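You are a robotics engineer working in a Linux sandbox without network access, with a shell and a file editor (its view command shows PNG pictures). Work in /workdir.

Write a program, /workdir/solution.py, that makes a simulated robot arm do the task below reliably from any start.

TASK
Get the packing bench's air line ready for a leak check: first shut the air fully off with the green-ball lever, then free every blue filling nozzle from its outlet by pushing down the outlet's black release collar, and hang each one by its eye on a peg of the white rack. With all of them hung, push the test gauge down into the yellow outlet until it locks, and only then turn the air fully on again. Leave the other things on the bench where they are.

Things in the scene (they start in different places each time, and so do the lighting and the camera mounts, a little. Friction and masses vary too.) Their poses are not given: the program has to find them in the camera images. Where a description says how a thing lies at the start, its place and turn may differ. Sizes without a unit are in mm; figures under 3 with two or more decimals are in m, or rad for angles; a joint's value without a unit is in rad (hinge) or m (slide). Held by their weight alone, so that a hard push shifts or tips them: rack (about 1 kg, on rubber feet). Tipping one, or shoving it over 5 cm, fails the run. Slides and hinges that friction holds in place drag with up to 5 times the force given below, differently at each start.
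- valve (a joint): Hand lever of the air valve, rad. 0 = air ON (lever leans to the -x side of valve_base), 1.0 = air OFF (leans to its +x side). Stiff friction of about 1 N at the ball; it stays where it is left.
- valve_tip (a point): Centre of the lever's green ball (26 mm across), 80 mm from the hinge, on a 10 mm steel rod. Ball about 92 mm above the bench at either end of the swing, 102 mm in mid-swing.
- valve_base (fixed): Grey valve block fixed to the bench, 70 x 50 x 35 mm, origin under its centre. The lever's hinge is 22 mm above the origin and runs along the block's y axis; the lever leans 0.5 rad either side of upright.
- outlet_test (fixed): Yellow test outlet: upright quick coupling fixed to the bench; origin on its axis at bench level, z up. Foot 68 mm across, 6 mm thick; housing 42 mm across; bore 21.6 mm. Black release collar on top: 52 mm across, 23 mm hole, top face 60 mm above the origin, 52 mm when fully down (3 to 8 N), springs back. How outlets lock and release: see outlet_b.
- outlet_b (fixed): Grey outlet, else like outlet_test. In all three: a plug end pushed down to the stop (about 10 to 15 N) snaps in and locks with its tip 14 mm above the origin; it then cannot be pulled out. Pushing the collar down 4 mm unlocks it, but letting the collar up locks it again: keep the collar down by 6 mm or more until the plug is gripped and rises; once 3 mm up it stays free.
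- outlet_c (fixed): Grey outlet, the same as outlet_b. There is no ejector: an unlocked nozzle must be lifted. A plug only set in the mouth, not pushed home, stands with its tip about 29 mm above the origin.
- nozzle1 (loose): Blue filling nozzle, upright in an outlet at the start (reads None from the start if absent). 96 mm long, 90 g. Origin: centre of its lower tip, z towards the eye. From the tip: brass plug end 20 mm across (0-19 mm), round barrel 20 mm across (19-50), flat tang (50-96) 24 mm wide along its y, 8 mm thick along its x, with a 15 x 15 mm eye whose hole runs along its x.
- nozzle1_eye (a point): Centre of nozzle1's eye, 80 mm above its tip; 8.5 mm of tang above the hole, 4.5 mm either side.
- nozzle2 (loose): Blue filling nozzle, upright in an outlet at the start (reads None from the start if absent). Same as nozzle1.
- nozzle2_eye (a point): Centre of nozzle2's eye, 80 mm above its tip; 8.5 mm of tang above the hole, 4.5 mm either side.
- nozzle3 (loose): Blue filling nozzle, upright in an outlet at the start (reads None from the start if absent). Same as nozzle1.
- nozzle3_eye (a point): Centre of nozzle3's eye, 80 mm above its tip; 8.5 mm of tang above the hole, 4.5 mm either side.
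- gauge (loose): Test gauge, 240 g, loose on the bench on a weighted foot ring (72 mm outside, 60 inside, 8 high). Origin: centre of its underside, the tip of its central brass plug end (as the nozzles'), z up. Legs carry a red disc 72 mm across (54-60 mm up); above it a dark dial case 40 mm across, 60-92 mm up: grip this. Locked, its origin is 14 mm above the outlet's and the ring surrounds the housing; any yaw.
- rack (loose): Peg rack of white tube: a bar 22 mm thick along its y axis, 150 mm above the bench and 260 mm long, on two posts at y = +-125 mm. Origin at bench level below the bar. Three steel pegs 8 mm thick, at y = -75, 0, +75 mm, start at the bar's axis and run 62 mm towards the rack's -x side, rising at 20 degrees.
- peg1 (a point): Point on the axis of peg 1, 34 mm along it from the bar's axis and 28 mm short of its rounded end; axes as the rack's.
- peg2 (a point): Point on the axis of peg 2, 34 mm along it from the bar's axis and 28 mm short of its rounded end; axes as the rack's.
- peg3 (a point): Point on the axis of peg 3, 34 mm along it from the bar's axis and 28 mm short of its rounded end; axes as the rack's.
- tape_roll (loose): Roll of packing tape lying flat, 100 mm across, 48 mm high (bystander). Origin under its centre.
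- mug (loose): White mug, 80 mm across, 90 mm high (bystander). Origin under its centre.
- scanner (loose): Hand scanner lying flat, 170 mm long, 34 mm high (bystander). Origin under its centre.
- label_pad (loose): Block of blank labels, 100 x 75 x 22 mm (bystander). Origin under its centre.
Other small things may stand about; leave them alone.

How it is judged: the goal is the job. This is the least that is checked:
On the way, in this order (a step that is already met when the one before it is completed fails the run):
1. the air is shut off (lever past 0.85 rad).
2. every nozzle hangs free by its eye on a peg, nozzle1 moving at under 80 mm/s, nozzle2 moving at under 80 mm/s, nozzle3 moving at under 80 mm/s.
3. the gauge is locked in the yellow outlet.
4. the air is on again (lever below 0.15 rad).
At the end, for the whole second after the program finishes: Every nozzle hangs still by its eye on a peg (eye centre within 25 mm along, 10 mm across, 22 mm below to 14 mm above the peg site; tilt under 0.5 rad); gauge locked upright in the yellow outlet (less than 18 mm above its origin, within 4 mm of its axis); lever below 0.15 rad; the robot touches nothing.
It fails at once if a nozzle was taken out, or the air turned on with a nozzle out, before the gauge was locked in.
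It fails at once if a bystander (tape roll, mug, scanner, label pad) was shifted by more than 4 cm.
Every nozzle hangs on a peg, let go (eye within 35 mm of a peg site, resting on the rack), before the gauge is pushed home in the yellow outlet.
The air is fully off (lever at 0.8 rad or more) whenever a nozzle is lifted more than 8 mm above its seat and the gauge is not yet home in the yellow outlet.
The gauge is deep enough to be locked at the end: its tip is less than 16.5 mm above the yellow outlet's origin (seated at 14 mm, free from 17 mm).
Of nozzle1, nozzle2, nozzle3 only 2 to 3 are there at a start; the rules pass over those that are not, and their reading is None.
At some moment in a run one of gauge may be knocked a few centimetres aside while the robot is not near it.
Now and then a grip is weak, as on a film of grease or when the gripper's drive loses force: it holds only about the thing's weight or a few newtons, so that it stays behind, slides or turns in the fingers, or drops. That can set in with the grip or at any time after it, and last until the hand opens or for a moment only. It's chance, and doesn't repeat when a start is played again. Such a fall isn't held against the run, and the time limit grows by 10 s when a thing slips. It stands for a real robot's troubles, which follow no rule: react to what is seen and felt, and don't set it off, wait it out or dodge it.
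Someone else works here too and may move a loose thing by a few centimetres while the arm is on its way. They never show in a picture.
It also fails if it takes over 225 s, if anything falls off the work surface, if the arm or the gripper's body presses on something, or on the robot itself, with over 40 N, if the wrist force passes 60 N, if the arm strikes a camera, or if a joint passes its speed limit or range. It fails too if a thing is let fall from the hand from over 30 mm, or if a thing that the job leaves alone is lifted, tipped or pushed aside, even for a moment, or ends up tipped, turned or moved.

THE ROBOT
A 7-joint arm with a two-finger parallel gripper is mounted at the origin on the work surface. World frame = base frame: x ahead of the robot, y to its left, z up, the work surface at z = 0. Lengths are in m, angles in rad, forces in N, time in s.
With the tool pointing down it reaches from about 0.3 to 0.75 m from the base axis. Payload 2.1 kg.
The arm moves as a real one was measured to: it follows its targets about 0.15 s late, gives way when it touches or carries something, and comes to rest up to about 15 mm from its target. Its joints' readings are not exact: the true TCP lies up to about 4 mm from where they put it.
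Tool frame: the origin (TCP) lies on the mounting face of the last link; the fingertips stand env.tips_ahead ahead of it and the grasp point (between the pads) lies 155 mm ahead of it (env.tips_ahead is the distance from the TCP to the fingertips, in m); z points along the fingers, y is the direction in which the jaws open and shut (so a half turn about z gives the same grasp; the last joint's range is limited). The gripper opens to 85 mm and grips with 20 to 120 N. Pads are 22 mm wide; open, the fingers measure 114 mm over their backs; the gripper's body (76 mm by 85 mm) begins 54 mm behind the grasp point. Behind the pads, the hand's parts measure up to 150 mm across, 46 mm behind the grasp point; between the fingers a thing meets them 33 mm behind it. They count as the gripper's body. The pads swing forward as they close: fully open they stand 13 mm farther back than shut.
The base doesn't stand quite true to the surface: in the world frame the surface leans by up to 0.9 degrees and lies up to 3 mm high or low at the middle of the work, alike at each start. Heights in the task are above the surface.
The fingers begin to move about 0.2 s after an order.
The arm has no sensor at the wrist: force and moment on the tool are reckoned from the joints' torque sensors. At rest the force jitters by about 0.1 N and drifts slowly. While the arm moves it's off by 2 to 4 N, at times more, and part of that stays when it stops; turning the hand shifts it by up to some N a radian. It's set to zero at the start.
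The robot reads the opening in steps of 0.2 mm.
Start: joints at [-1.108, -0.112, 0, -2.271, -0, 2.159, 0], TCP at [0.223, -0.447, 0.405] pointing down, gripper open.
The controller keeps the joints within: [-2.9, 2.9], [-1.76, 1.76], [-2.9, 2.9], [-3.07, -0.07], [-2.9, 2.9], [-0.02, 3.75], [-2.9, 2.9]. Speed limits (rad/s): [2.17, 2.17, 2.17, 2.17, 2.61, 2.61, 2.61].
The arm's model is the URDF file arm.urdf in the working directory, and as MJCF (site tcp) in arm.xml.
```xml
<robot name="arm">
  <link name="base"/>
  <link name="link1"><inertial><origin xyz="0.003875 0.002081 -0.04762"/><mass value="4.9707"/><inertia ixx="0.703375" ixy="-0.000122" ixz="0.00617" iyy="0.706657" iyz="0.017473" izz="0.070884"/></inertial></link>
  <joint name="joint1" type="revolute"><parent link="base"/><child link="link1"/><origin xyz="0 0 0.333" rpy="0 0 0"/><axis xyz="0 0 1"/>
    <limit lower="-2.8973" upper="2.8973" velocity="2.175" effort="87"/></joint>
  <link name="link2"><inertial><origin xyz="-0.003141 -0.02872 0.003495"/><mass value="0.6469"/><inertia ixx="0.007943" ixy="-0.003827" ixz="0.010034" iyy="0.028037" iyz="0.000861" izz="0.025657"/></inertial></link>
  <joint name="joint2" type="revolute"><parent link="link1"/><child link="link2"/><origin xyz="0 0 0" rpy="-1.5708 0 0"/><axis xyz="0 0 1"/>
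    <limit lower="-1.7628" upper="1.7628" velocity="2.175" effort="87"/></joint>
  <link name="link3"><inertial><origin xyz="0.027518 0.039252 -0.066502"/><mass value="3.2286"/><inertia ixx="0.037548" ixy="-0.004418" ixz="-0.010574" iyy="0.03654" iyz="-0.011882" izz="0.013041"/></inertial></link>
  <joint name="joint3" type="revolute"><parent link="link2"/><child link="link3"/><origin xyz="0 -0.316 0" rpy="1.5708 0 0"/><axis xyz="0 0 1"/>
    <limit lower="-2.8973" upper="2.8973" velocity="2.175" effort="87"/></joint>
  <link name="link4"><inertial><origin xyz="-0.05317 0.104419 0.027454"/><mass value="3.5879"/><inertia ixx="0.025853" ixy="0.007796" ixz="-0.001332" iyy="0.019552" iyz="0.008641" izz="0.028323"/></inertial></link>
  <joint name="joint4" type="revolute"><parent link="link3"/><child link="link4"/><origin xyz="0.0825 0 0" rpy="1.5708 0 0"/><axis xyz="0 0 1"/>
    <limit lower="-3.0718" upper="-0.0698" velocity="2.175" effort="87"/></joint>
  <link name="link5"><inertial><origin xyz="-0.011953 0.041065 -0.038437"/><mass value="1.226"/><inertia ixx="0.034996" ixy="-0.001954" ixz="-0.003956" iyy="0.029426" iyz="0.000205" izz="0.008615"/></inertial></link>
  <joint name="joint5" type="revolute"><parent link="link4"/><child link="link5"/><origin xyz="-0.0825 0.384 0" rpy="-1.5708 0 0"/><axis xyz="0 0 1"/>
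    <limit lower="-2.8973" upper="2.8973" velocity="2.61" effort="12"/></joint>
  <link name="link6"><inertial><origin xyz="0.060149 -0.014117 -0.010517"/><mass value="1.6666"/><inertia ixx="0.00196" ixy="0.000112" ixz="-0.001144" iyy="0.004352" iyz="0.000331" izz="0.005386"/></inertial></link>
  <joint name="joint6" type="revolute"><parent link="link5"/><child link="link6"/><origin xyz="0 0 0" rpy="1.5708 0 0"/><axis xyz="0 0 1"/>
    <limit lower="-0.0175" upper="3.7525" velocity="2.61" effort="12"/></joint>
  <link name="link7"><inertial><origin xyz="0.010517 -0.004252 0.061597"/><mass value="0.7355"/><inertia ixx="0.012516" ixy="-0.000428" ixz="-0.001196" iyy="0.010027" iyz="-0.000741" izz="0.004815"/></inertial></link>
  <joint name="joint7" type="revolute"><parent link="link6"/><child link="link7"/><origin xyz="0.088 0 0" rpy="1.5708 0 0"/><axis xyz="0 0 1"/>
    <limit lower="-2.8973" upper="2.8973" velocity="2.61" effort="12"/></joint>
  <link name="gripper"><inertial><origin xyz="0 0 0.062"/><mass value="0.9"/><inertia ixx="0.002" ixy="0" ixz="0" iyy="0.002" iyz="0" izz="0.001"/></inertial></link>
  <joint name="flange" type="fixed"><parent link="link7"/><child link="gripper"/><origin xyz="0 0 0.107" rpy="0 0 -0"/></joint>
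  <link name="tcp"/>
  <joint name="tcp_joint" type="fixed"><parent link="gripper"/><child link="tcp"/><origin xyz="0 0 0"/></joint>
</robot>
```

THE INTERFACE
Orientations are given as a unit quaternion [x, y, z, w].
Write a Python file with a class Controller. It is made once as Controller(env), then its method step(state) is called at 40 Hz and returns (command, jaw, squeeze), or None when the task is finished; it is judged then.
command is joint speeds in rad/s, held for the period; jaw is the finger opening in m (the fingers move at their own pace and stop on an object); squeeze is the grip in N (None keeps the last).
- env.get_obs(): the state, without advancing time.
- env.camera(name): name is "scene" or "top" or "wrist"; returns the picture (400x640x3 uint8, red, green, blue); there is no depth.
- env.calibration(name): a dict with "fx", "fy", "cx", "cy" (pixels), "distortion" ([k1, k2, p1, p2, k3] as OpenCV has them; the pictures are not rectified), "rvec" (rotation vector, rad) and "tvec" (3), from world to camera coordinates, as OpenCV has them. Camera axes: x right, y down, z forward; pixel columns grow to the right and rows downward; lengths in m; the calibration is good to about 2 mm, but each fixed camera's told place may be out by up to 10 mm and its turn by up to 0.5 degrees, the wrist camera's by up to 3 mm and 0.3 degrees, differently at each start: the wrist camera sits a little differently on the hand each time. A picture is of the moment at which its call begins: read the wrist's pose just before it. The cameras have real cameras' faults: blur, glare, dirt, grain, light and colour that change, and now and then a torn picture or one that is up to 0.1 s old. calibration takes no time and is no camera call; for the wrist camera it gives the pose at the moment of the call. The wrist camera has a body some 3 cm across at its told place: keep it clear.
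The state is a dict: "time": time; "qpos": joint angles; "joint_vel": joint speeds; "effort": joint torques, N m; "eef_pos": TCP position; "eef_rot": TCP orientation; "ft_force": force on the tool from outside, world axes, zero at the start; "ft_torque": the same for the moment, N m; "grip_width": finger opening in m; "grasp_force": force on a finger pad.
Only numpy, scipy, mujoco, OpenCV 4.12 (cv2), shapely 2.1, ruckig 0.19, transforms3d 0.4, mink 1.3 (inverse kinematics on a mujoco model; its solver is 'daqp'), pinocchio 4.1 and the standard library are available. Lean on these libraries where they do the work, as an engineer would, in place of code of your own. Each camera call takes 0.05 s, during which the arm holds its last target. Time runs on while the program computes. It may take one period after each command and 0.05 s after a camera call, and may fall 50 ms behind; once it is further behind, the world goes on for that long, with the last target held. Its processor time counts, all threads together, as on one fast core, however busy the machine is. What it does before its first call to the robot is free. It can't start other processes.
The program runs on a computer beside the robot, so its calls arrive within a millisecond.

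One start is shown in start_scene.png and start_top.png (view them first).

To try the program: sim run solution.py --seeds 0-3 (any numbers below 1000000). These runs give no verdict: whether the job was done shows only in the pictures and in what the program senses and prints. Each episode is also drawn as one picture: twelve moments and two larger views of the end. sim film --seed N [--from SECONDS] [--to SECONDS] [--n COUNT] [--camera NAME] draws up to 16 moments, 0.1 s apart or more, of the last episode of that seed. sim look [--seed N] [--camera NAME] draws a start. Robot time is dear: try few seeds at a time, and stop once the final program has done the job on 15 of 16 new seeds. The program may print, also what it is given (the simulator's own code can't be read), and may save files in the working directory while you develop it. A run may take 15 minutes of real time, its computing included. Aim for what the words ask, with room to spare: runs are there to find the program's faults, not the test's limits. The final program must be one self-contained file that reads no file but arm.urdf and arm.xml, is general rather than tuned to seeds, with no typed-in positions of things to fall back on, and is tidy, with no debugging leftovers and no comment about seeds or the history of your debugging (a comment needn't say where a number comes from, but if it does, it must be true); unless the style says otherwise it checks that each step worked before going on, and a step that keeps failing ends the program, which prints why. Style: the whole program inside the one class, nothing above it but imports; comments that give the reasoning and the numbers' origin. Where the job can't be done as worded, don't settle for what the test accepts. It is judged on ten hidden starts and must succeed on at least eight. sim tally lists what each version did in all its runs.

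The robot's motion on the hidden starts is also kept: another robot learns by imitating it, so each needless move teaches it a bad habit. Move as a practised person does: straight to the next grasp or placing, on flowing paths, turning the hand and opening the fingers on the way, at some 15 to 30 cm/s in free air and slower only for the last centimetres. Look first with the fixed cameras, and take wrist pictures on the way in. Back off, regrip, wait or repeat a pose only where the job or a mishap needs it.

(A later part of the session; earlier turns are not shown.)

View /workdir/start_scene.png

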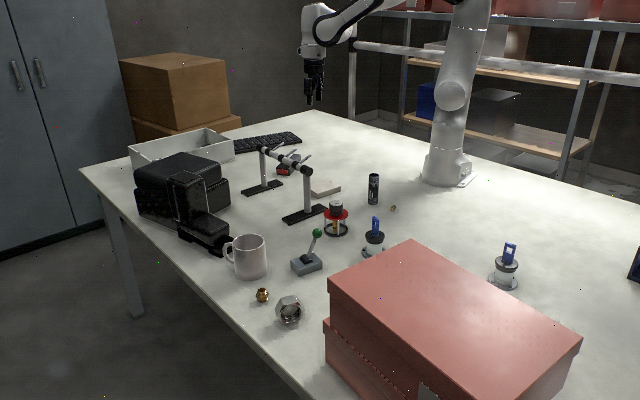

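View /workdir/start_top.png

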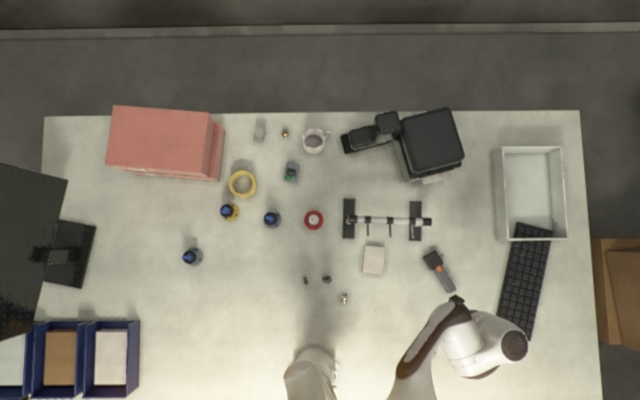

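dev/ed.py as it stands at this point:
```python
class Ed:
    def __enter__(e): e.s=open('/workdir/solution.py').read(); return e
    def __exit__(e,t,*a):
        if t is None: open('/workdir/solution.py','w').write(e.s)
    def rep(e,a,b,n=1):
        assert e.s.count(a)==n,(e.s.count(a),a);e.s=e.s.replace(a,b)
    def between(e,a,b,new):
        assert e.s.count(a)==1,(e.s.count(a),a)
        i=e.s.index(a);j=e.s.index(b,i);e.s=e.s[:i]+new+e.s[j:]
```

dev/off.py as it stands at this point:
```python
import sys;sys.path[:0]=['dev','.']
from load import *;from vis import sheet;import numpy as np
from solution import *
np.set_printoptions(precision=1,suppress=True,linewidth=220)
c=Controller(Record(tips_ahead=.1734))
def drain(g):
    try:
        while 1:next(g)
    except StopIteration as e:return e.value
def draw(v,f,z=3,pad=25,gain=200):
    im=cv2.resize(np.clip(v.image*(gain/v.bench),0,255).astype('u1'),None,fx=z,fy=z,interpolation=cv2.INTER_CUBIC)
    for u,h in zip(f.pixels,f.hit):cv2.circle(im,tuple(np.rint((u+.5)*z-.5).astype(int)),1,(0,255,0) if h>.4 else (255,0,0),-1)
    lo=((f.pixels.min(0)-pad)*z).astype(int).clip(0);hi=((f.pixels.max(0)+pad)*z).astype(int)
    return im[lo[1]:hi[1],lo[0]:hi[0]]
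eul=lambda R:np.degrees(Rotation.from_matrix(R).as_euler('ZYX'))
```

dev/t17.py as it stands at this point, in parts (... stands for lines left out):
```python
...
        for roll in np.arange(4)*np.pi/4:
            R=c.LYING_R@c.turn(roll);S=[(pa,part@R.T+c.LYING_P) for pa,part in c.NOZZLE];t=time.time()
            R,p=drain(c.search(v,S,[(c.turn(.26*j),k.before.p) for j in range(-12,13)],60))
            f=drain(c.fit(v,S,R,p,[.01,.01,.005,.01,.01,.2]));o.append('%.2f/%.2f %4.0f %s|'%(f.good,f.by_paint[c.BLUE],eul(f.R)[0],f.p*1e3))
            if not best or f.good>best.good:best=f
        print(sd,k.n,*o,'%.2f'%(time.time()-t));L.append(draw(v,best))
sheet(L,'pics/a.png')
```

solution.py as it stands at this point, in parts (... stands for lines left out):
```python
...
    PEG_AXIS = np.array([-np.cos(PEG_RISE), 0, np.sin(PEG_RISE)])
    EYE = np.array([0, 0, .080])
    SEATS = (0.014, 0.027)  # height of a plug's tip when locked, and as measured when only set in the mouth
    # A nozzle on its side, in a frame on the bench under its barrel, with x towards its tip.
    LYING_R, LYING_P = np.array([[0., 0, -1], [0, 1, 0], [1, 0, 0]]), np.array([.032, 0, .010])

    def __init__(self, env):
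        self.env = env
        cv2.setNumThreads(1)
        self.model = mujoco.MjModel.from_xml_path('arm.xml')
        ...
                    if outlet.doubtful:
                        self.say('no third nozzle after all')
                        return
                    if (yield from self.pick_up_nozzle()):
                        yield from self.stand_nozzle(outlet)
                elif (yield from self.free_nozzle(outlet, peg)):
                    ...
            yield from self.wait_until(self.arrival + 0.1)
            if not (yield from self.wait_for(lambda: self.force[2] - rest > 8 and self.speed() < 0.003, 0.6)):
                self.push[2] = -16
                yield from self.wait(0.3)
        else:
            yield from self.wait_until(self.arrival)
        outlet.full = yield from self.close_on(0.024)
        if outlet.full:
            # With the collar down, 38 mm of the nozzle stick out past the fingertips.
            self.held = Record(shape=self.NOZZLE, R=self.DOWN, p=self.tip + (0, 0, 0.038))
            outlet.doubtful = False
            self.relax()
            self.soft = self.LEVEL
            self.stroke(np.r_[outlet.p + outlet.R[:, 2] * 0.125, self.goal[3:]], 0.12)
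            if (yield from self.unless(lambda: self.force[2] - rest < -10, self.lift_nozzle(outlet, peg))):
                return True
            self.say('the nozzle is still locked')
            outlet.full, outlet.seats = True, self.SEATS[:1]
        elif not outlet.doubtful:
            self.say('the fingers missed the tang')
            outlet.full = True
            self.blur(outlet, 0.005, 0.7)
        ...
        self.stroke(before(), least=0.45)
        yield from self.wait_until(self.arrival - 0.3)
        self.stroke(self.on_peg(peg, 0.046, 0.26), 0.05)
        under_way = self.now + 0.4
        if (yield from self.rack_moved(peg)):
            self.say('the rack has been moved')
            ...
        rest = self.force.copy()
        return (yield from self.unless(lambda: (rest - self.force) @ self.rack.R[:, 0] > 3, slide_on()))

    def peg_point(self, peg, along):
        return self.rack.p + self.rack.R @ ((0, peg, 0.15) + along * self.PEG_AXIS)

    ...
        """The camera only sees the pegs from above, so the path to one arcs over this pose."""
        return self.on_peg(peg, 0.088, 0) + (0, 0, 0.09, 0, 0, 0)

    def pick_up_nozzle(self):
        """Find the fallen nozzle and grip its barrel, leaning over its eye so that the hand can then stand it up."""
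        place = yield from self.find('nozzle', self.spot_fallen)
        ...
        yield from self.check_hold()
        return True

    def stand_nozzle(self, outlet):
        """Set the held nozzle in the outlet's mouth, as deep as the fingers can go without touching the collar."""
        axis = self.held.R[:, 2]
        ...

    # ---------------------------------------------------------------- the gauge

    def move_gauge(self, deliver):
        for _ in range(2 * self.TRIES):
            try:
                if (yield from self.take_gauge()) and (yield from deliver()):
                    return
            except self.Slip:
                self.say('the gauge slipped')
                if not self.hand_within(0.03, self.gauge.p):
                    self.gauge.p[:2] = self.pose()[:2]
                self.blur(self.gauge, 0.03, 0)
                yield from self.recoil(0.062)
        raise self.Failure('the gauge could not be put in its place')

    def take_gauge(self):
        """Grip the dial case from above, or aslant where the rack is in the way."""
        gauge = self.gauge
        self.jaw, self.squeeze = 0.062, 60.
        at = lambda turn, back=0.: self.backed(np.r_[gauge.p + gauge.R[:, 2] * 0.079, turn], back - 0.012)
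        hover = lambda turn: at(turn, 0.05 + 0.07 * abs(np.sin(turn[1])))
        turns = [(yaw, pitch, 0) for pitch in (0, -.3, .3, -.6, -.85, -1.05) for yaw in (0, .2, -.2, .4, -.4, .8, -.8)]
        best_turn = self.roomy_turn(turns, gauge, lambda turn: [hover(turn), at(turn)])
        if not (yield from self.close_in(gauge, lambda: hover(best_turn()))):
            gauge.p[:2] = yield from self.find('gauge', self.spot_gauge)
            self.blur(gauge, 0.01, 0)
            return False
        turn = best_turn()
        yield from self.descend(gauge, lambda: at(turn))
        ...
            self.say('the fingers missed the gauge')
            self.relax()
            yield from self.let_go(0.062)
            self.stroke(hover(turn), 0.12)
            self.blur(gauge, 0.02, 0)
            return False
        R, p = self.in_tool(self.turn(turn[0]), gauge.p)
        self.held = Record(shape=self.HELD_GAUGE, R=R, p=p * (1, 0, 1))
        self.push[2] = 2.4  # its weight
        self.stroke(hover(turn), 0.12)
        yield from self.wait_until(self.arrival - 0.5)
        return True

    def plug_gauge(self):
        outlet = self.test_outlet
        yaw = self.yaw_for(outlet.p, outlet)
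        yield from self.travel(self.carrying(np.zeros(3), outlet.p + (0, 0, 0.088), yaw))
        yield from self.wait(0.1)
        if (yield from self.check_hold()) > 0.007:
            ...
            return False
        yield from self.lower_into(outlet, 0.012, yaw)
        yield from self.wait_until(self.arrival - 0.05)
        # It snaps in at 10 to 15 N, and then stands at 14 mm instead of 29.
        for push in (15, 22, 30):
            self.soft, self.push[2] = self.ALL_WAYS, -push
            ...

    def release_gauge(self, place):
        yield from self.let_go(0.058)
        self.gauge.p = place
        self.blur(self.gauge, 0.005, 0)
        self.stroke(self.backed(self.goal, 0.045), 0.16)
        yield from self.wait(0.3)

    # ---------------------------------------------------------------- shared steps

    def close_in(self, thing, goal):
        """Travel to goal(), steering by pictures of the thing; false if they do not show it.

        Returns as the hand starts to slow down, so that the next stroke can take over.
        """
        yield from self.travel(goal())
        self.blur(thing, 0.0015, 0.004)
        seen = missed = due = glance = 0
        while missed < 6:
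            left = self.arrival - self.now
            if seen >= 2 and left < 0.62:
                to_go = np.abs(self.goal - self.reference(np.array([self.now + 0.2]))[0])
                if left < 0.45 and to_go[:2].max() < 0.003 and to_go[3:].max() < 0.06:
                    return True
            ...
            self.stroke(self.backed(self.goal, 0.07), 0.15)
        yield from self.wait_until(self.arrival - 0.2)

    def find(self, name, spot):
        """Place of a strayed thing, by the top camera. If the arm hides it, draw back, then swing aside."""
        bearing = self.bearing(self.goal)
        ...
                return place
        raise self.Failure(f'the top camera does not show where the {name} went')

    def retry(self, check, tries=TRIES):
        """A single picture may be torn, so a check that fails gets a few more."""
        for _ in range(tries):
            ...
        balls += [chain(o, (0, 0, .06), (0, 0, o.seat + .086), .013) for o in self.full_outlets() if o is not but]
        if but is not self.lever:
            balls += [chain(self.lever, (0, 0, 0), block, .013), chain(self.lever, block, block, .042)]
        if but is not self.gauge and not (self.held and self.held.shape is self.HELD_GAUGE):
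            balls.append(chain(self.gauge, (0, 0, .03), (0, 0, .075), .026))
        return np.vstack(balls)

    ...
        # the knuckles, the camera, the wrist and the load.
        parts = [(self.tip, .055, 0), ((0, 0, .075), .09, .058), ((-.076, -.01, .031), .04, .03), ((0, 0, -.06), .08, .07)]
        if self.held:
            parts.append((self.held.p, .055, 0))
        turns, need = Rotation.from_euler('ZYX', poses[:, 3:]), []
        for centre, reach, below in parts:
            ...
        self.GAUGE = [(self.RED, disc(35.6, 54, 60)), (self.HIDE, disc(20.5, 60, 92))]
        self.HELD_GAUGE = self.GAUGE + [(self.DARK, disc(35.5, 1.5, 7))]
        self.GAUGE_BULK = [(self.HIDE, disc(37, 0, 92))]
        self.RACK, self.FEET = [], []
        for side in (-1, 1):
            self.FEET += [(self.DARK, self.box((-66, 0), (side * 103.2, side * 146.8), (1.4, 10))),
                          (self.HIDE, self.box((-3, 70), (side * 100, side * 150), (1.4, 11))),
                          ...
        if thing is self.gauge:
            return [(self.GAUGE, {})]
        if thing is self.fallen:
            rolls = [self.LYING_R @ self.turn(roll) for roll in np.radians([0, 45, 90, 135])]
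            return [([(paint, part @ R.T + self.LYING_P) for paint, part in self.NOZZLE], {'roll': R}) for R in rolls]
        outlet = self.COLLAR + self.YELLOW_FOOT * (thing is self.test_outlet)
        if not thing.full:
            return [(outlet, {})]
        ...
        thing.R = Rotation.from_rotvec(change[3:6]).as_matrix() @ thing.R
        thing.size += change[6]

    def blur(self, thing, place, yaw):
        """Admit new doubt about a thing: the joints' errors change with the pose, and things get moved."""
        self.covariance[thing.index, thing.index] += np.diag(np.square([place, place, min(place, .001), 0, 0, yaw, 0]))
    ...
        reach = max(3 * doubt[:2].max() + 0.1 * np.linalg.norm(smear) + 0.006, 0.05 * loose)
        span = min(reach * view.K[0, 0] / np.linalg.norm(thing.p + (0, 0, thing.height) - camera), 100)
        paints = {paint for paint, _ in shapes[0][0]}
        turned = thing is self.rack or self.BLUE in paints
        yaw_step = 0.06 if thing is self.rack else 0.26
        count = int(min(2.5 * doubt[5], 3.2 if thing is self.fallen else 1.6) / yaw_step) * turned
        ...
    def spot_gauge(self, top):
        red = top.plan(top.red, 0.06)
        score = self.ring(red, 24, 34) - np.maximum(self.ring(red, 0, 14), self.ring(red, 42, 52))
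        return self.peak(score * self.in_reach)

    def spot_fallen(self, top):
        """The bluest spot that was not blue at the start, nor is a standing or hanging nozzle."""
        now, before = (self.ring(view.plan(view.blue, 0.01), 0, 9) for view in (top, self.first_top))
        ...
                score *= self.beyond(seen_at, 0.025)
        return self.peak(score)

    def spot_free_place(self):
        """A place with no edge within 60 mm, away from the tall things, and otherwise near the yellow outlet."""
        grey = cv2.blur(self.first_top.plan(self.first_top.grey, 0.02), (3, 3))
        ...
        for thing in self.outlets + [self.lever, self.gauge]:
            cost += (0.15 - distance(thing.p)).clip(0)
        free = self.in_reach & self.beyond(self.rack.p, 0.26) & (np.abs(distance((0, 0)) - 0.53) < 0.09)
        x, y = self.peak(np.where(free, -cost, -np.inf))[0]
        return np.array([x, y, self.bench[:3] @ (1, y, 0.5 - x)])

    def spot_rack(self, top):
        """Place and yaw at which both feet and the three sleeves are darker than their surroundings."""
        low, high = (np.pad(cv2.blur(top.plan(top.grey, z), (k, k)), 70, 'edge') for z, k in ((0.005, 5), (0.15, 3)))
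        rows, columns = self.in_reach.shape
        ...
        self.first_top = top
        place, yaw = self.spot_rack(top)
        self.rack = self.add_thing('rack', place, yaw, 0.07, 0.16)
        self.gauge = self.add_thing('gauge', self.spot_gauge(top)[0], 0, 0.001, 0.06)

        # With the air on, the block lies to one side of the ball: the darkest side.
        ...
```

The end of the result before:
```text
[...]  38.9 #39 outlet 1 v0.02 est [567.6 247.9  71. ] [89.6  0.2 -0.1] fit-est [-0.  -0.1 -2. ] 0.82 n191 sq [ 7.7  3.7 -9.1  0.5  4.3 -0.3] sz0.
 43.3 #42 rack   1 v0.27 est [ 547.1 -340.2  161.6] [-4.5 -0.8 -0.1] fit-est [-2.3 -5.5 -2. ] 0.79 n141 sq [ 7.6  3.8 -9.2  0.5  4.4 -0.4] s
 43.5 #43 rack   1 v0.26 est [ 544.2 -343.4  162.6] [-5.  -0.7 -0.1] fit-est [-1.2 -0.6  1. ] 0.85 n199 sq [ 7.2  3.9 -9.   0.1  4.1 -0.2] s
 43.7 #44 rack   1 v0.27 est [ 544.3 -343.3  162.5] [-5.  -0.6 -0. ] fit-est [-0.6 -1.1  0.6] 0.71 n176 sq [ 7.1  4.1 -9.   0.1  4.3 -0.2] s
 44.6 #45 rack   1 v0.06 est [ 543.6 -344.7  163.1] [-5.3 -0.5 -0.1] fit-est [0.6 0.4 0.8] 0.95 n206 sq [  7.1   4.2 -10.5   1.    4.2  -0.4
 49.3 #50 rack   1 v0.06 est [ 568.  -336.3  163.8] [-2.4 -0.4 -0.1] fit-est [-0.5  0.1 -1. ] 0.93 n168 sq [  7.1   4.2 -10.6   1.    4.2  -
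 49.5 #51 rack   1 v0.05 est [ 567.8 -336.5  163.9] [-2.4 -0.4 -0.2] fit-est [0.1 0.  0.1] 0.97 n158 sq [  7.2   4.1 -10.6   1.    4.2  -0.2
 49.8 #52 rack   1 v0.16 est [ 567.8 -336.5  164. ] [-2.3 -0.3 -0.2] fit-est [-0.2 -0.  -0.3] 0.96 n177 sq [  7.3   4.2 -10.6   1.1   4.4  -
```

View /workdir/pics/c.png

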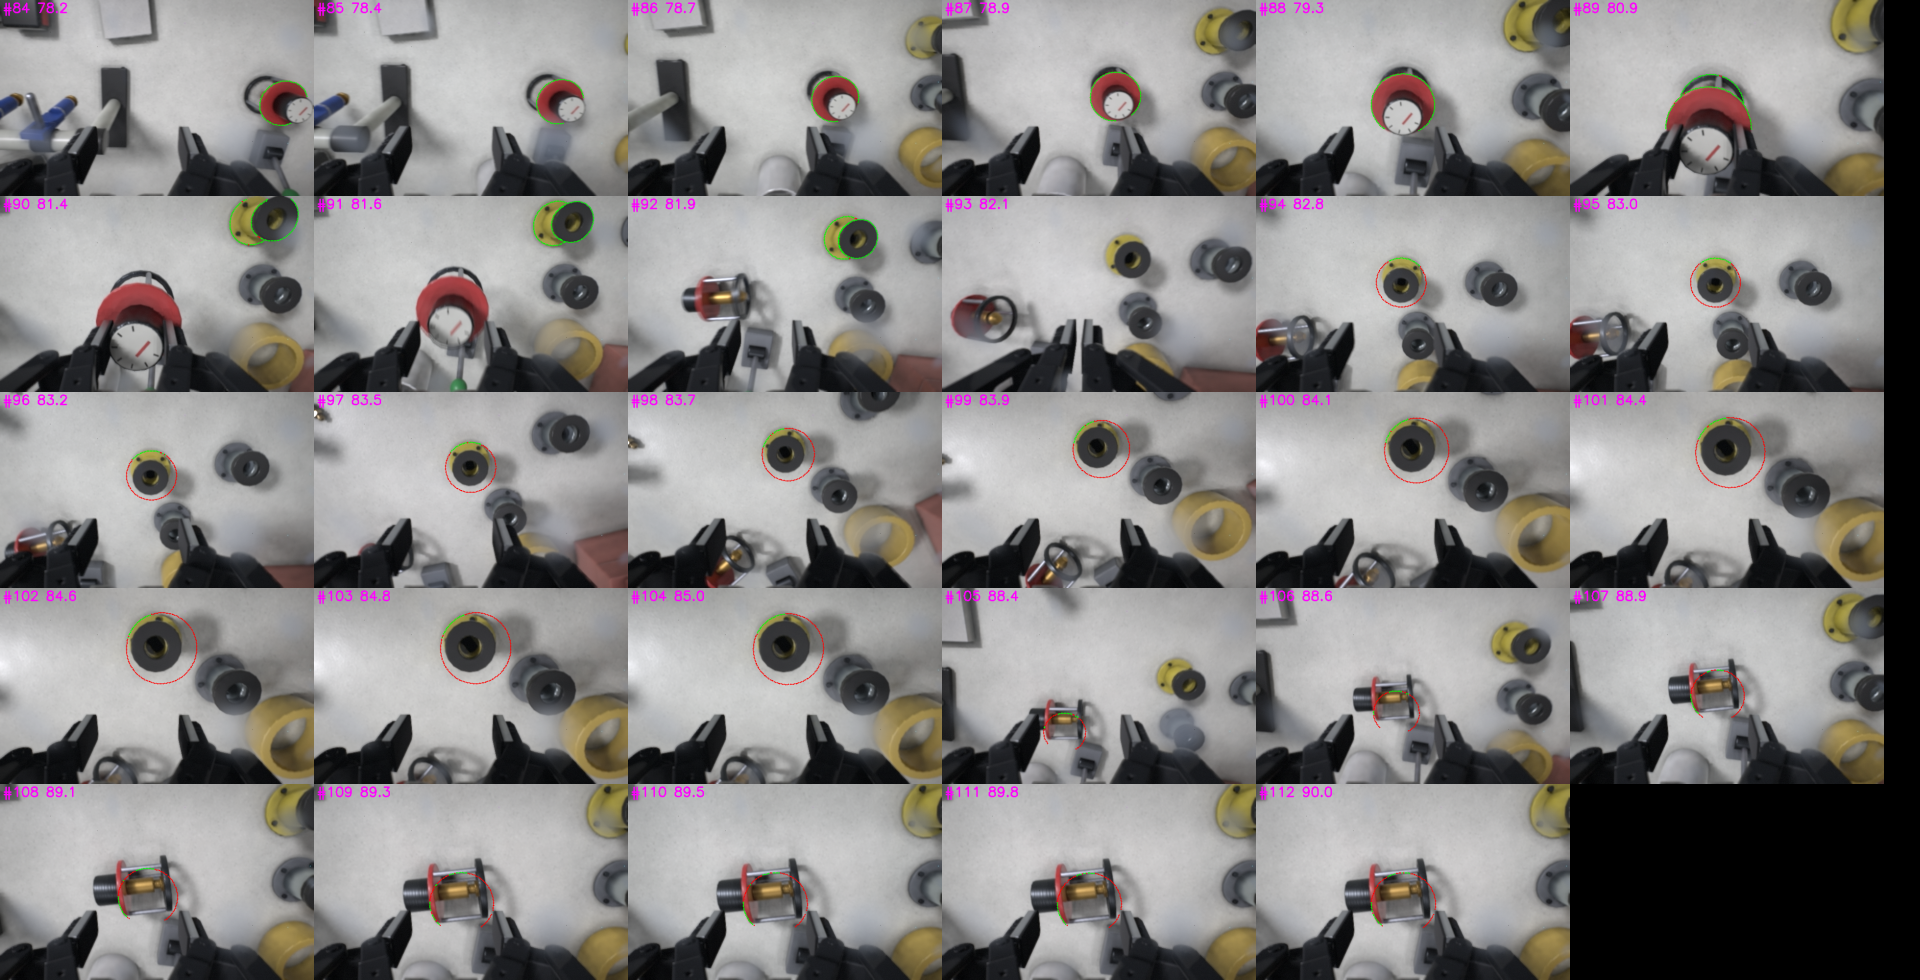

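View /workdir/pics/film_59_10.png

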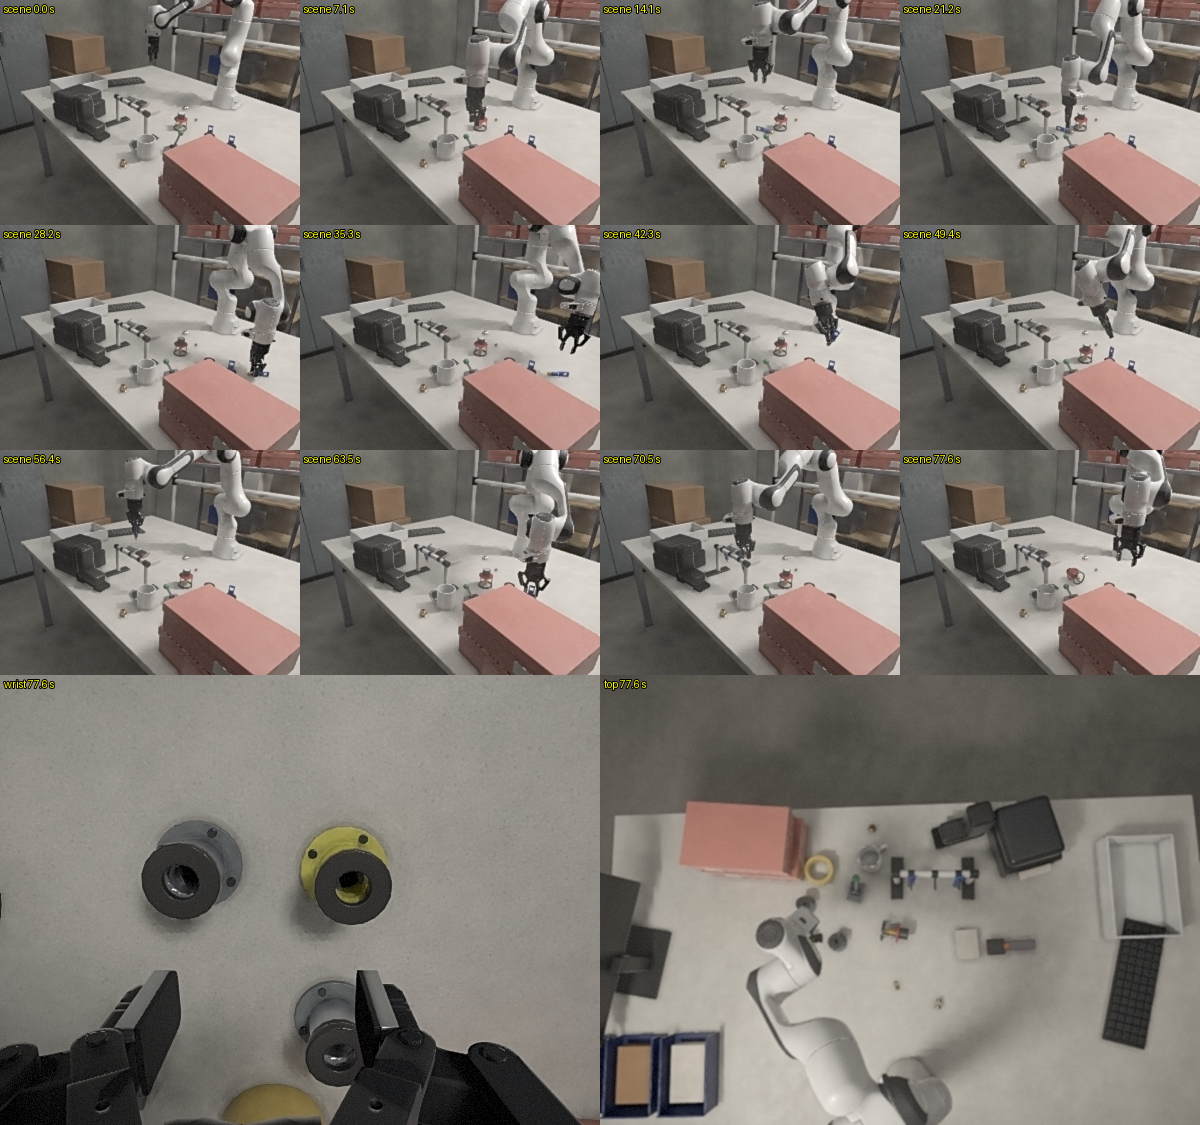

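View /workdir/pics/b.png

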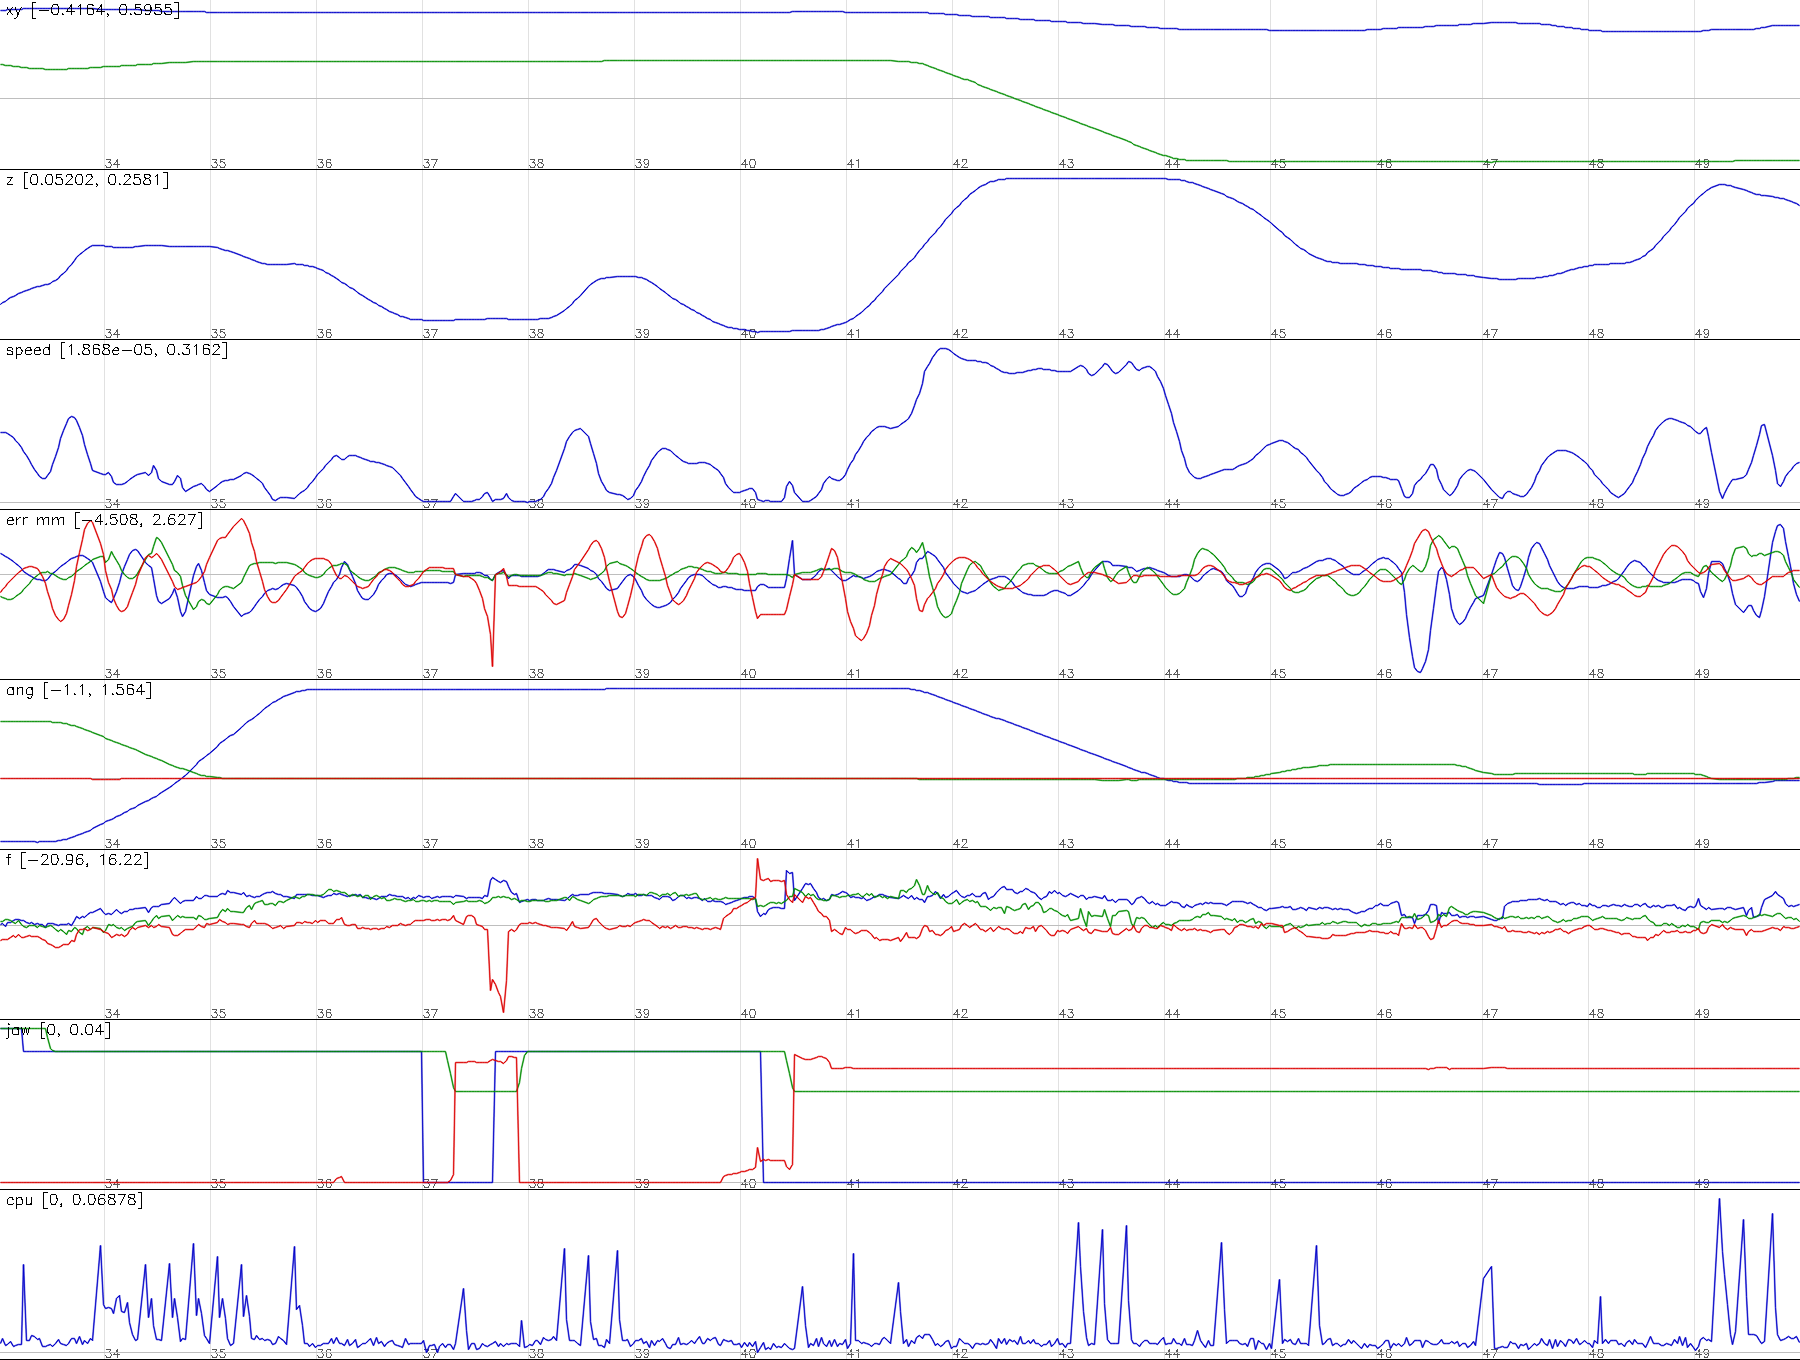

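```bash
cd /workdir && python3 - <<'EOF'
import sys;sys.path.insert(0,'dev')
from ed import Ed
with Ed() as e:
    e.between("    # A nozzle on its side,","\n    def __init__",'''    ON_SIDE = np.array([[0., 0, -1], [0, 1, 0], [1, 0, 0]])  # turns a nozzle or the gauge to lie with its tip along x
''')
    e.between("    def pick_up_nozzle(self):","    def stand_nozzle","")
    e.rep("if (yield from self.pick_up_nozzle()):","if (yield from self.pick_up(self.FALLEN_NOZZLE)):")
    e.between("    def find(self, name, spot):","    def retry(self","")
    e.rep("    # ---------------------------------------------------------------- shared steps\n",'''    # ---------------------------------------------------------------- fallen things

    def pick_up(self, kind):
        """Find a thing lying on its side and grip it, leaning over its top so that the hand can stand it up."""
        place = yield from self.find(kind)
        thing = self.fallen = self.add_thing(f'fallen {kind.name}', place, 0, 1.5, kind.tip[2], kind=kind)
        self.covariance[thing.index, thing.index][2, 2] += 0.01 ** 2  # it may lie on something
        opening, bearing = kind.width + 0.018, self.bearing(place)
        self.jaw, self.squeeze = opening, 60.
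        above = lambda: np.r_[thing.p[:2], self.floor(np.r_[thing.p, bearing, 0, 0][None]) + kind.grip, bearing, 0, 0]
        if not (yield from self.close_in(thing, above)):
            self.say(f'the wrist camera shows no {thing.name}')
            return False
        # The camera goes over its top if it can, to be uppermost once it stands. A grip a little
        # askew will do, as the fingers roll a round thing straight.
        yaws = bearing + (self.yaw(thing.R) - bearing + np.array([np.pi, 0])) % (2 * np.pi) - np.pi
        grips = [(yaw + askew, -side * lean, side) for leans in ((0.6, 0.35), kind.other_leans)
                 for yaw, side in zip(yaws, (1, -1)) for lean in leans for askew in (0, 0.2, -0.2)]
        at = lambda grip, back=0.: self.backed(np.r_[thing.p + (0, 0, kind.grip), grip[:2], 0], back)
        yaw, pitch, side = grip = self.roomy_turn(grips, thing, lambda grip: [at(grip, 0.1), at(grip)])()
        yield from self.close_in(thing, lambda: at(grip, 0.1))
        yield from self.descend(thing, lambda: at(grip))
        yield from self.wait_until(self.arrival - 0.5)
        self.soft, rest = self.UPRIGHT, self.force[2]
        if (yield from self.wait_for(lambda: self.force[2] - rest > 8, self.arrival - self.now)):
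            self.relax()
        if not (yield from self.close_on(kind.width)):
            self.say(f'the fingers missed the {thing.name}')
            yield from self.recoil(opening)
            return False
        R, p = self.in_tool(self.turn(yaw) * (side, side, 1), thing.p)
        self.held = Record(shape=kind.held, R=R @ thing.roll, p=p * (1, 0, 1) + R @ kind.tip)
        self.soft, height = self.FIRM, self.pose()[2] - thing.p[2]
        self.stroke(self.backed(self.goal, 0.1), 0.12)
        yield from self.wait_until(self.arrival - 0.4)
        if side * pitch < -0.3:
            yield from self.check_hold()
            return True

        self.say('no room to lean over it: laying it down in the open')
        thing.p = self.spot_free_place()
        leaning = lambda heading: [at((self.bearing(thing.p) + heading, -0.6))]
        heading = self.roomy_turn((1.6, -1.6, 1., -1., 2.2, -2.2), thing, leaning)()
        yaw = self.bearing(thing.p) + heading - (side < 0) * np.copysign(np.pi, heading)
        yield from self.set_down(lambda rise: np.r_[thing.p + (0, 0, height + rise), yaw, pitch, 0])
        yield from self.recoil(opening)
        return False

    def find(self, kind):
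        """Draw the arm back for the top camera to find a strayed thing; swing aside if it still hides it."""
        bearing = self.bearing(self.goal)
        for swing in (0, -0.7, 0.7):
            yield from self.travel(np.r_[self.turn(bearing + swing)[:2, 0] * 0.35, 0.22, bearing + swing, 0, 0])
            yield from self.wait_until(self.arrival + self.LAG)
            place, strength = self.spot_strayed(self.top_view(), kind)
            if strength > 0.05:
                return place
        raise self.Failure(f'the top camera does not show where the {kind.name} went')

    # ---------------------------------------------------------------- shared steps
''')
    e.between("    def move_gauge(self","    def take_gauge",'''    def move_gauge(self, deliver):
        gauge, standing = self.gauge, True
        for _ in range(2 * self.TRIES):
            try:
                if standing:
                    gripped = yield from self.take_gauge()
                    standing = gauge.seen
                else:
                    gripped = yield from self.pick_up(self.FALLEN_GAUGE)
                    gauge.p, standing = np.r_[self.fallen.p[:2], self.bench_height(self.fallen.p)], not self.fallen.seen
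                if gripped:
                    standing = True
                    if (yield from deliver()):
                        return
            except self.Slip:
                self.say('the gauge slipped')
                if self.hand_within(0.01, self.test_outlet.p):
                    gauge.p = self.test_outlet.p + (0, 0, 0.024)
                standing = self.hand_within(0.03, gauge.p)
                yield from self.recoil(0.062)
        raise self.Failure('the gauge could not be put in its place')

''')
    e.rep("""        gauge = self.gauge
        self.jaw, self.squeeze = 0.062, 60.
""","""        gauge = self.gauge
        gauge.seen = False
        self.blur(gauge, 0.02, 0)  # it may have been knocked aside
        self.jaw, self.squeeze = 0.062, 60.
""")
    e.rep("""            gauge.p[:2] = yield from self.find('gauge', self.spot_gauge)
            self.blur(gauge, 0.01, 0)
""","""            self.say('the gauge no longer stands there')
""")
    e.rep("            self.stroke(hover(turn), 0.12)\n            self.blur(gauge, 0.02, 0)\n","            self.stroke(hover(turn), 0.12)\n")
    e.rep("""        self.stroke(hover(turn), 0.12)
        yield from self.wait_until(self.arrival - 0.5)
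""","""        if not self.hand_within(0.01, self.test_outlet.p):
            self.stroke(hover(turn), 0.12)
            yield from self.wait_until(self.arrival - 0.5)
""")
    e.between("        yaw = self.yaw_for(outlet.p, outlet)\n","        # It snaps in",'''        if not self.hand_within(0.01, outlet.p):
            yaw = self.yaw_for(outlet.p, outlet)
            yield from self.travel(self.carrying(np.zeros(3), outlet.p + (0, 0, 0.088), yaw))
            yield from self.wait(0.1)
            if (yield from self.check_hold()) > 0.007:
                self.say('the gauge slides in the fingers: setting it down')
                self.brake()
                yield from self.set_gauge_down(self.gauge.p)
                return False
            yield from self.lower_into(outlet, 0.012, yaw)
            yield from self.wait_until(self.arrival - 0.05)
''')
    e.rep("        self.gauge.p = place\n        self.blur(self.gauge, 0.005, 0)\n","        self.gauge.p = place\n")
    e.between("        under_way = self.now + 0.4","    def peg_point",'''        yield from self.wait(0.3)

        def slide_on():
            while self.now < self.arrival - 0.6:
                if (yield from self.rack_moved(peg)):
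                    self.say('the rack has been moved')
                    return False
                yield from self.wait(0.1)
            yield from self.wait_until(self.arrival - 0.35)
            self.stroke(self.on_peg(peg, 0.034, 0.08, sag=0.001), duration=0.7)
            yield from self.wait_until(self.arrival - 0.25)
            return (yield from self.retry(self.threaded, 2))
        # A push of about 3 N on a peg starts to shift the rack.
        rest = self.force.copy()
        return (yield from self.unless(lambda: (rest - self.force) @ self.rack.R[:, 0] > 2.5, slide_on()))

''')
    e.rep("""        if but is not self.gauge and not (self.held and self.held.shape is self.HELD_GAUGE):
""","""        wanted = but is self.gauge or getattr(but, 'kind', None) is self.FALLEN_GAUGE
        if not wanted and not (self.held and self.held.shape is self.HELD_GAUGE):
""")
    e.rep("            parts.append((self.held.p, .055, 0))","            parts.append((self.held.p, .055, .036 * abs(self.held.R[0, 2])))")
    e.rep("        self.RACK, self.FEET = [], []\n",'''        # A fallen thing's origin is on the bench under its grip. From there: its plug's tip, and the
        # fingertips' height. The gauge's disc is in the way of a hand that leans over the tip.
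        self.FALLEN_NOZZLE = Record(name='nozzle', colour='blue', shape=self.NOZZLE, held=self.NOZZLE, width=0.02,
                                    tip=(.032, 0, .01), grip=0.004, rolls=(0, 45, 90, 135), other_leans=(0, -.35, -.7))
        on_side = [(self.RED, disc(35.6, 54, 60)), (self.DARK, disc(20, 60, 92)), (self.DARK, disc(35.5, 1, 7))]
        self.FALLEN_GAUGE = Record(name='gauge', colour='red', shape=on_side, held=self.HELD_GAUGE, width=0.039,
                                   tip=(.076, 0, .036), grip=0.028, rolls=(0,), other_leans=(0,))
        self.RACK, self.FEET = [], []
''')
    e.between("            rolls = [self.LYING_R","        outlet = self.COLLAR",'''            rolls = [self.ON_SIDE @ self.turn(roll) for roll in np.radians(thing.kind.rolls)]
            return [([(paint, part @ R.T + thing.kind.tip) for paint, part in thing.kind.shape], {'roll': R}) for R in rolls]
''')
    e.rep("turned = thing is self.rack or self.BLUE in paints","turned = thing is self.rack or thing is self.fallen or self.BLUE in paints")
    e.between("    def spot_fallen(self, top):","    def spot_free_place",'''    def spot_strayed(self, top, kind):
        """The spot that has gained most of a thing's colour since the start, hung nozzles apart."""
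        level = 1.5 * kind.tip[2]
        now, before = (self.ring(view.plan(getattr(view, kind.colour), level), 0, 9) for view in (top, self.first_top))
        before = cv2.dilate(before, np.ones((3, 3))).clip(0) * self.beyond(self.spot_gauge(self.first_top), 0.05)
        score = (now - before) * (self.grid[..., 0] > 0.2)
        for peg in self.hung * (kind is self.FALLEN_NOZZLE):
            for below in (0, 0.07):
                ray = self.peg_point(peg, 0.022) - (0, 0, below) - top.camera
                score *= self.beyond(top.camera + ray * (level - top.camera[2]) / ray[2], 0.025)
        return self.peak(score)

''')
    e.rep("        return self.peak(score * self.in_reach)\n","        return self.peak(score * self.in_reach)[0]\n")
    e.rep("self.spot_gauge(top)[0]","self.spot_gauge(top)")
    e.between("        x, y = self.peak(np.where","\n    def spot_rack",'''        place, _ = self.peak(np.where(free, -cost, -np.inf))
        return np.r_[place, self.bench_height(place)]
''')
    e.rep("    def blur(self",'''    def bench_height(self, place):
        return self.bench[:3] @ (1, place[1], 0.5 - place[0])

    def blur(self''')
EOF
cat > dev/t17.py <<'E'
from off import *
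L=[];d=load(8);K=c.FALLEN_GAUGE
S=[(pa,part@c.ON_SIDE.T+K.tip) for pa,part in K.shape]
for k in d['looks']:
    if 88<k.t<90:
        v=d['pics'][k.n]
        R,p=drain(c.search(v,S,[(c.turn(.26*j),np.r_[.56,.02,0]) for j in range(-12,13)],80))
        f=drain(c.fit(v,S,R,p,[.01,.01,.005,.01,.01,.2]));print('%.2f/%.2f %4.0f %s|'%(f.good,f.by_paint[c.RED],eul(f.R)[0],f.p*1e3));L.append(draw(v,f,2))
sheet(L,'pics/a.png')
E
python3 dev/t17.py
```

View /workdir/pics/a.png

```text
0.68/0.60   98 [574.7 -17.5  -1. ]|
0.73/0.49   98 [574.5 -15.5  -1.9]|
0.63/0.63   97 [574.2 -17.1  -0.9]|
0.60/0.65   97 [575.1 -17.1  -3.3]|
0.59/0.64   98 [575.4 -17.1  -3.1]|
0.60/0.67   98 [575.4 -17.2  -3.2]|
0.59/0.66   98 [575.3 -17.1  -3. ]|
```

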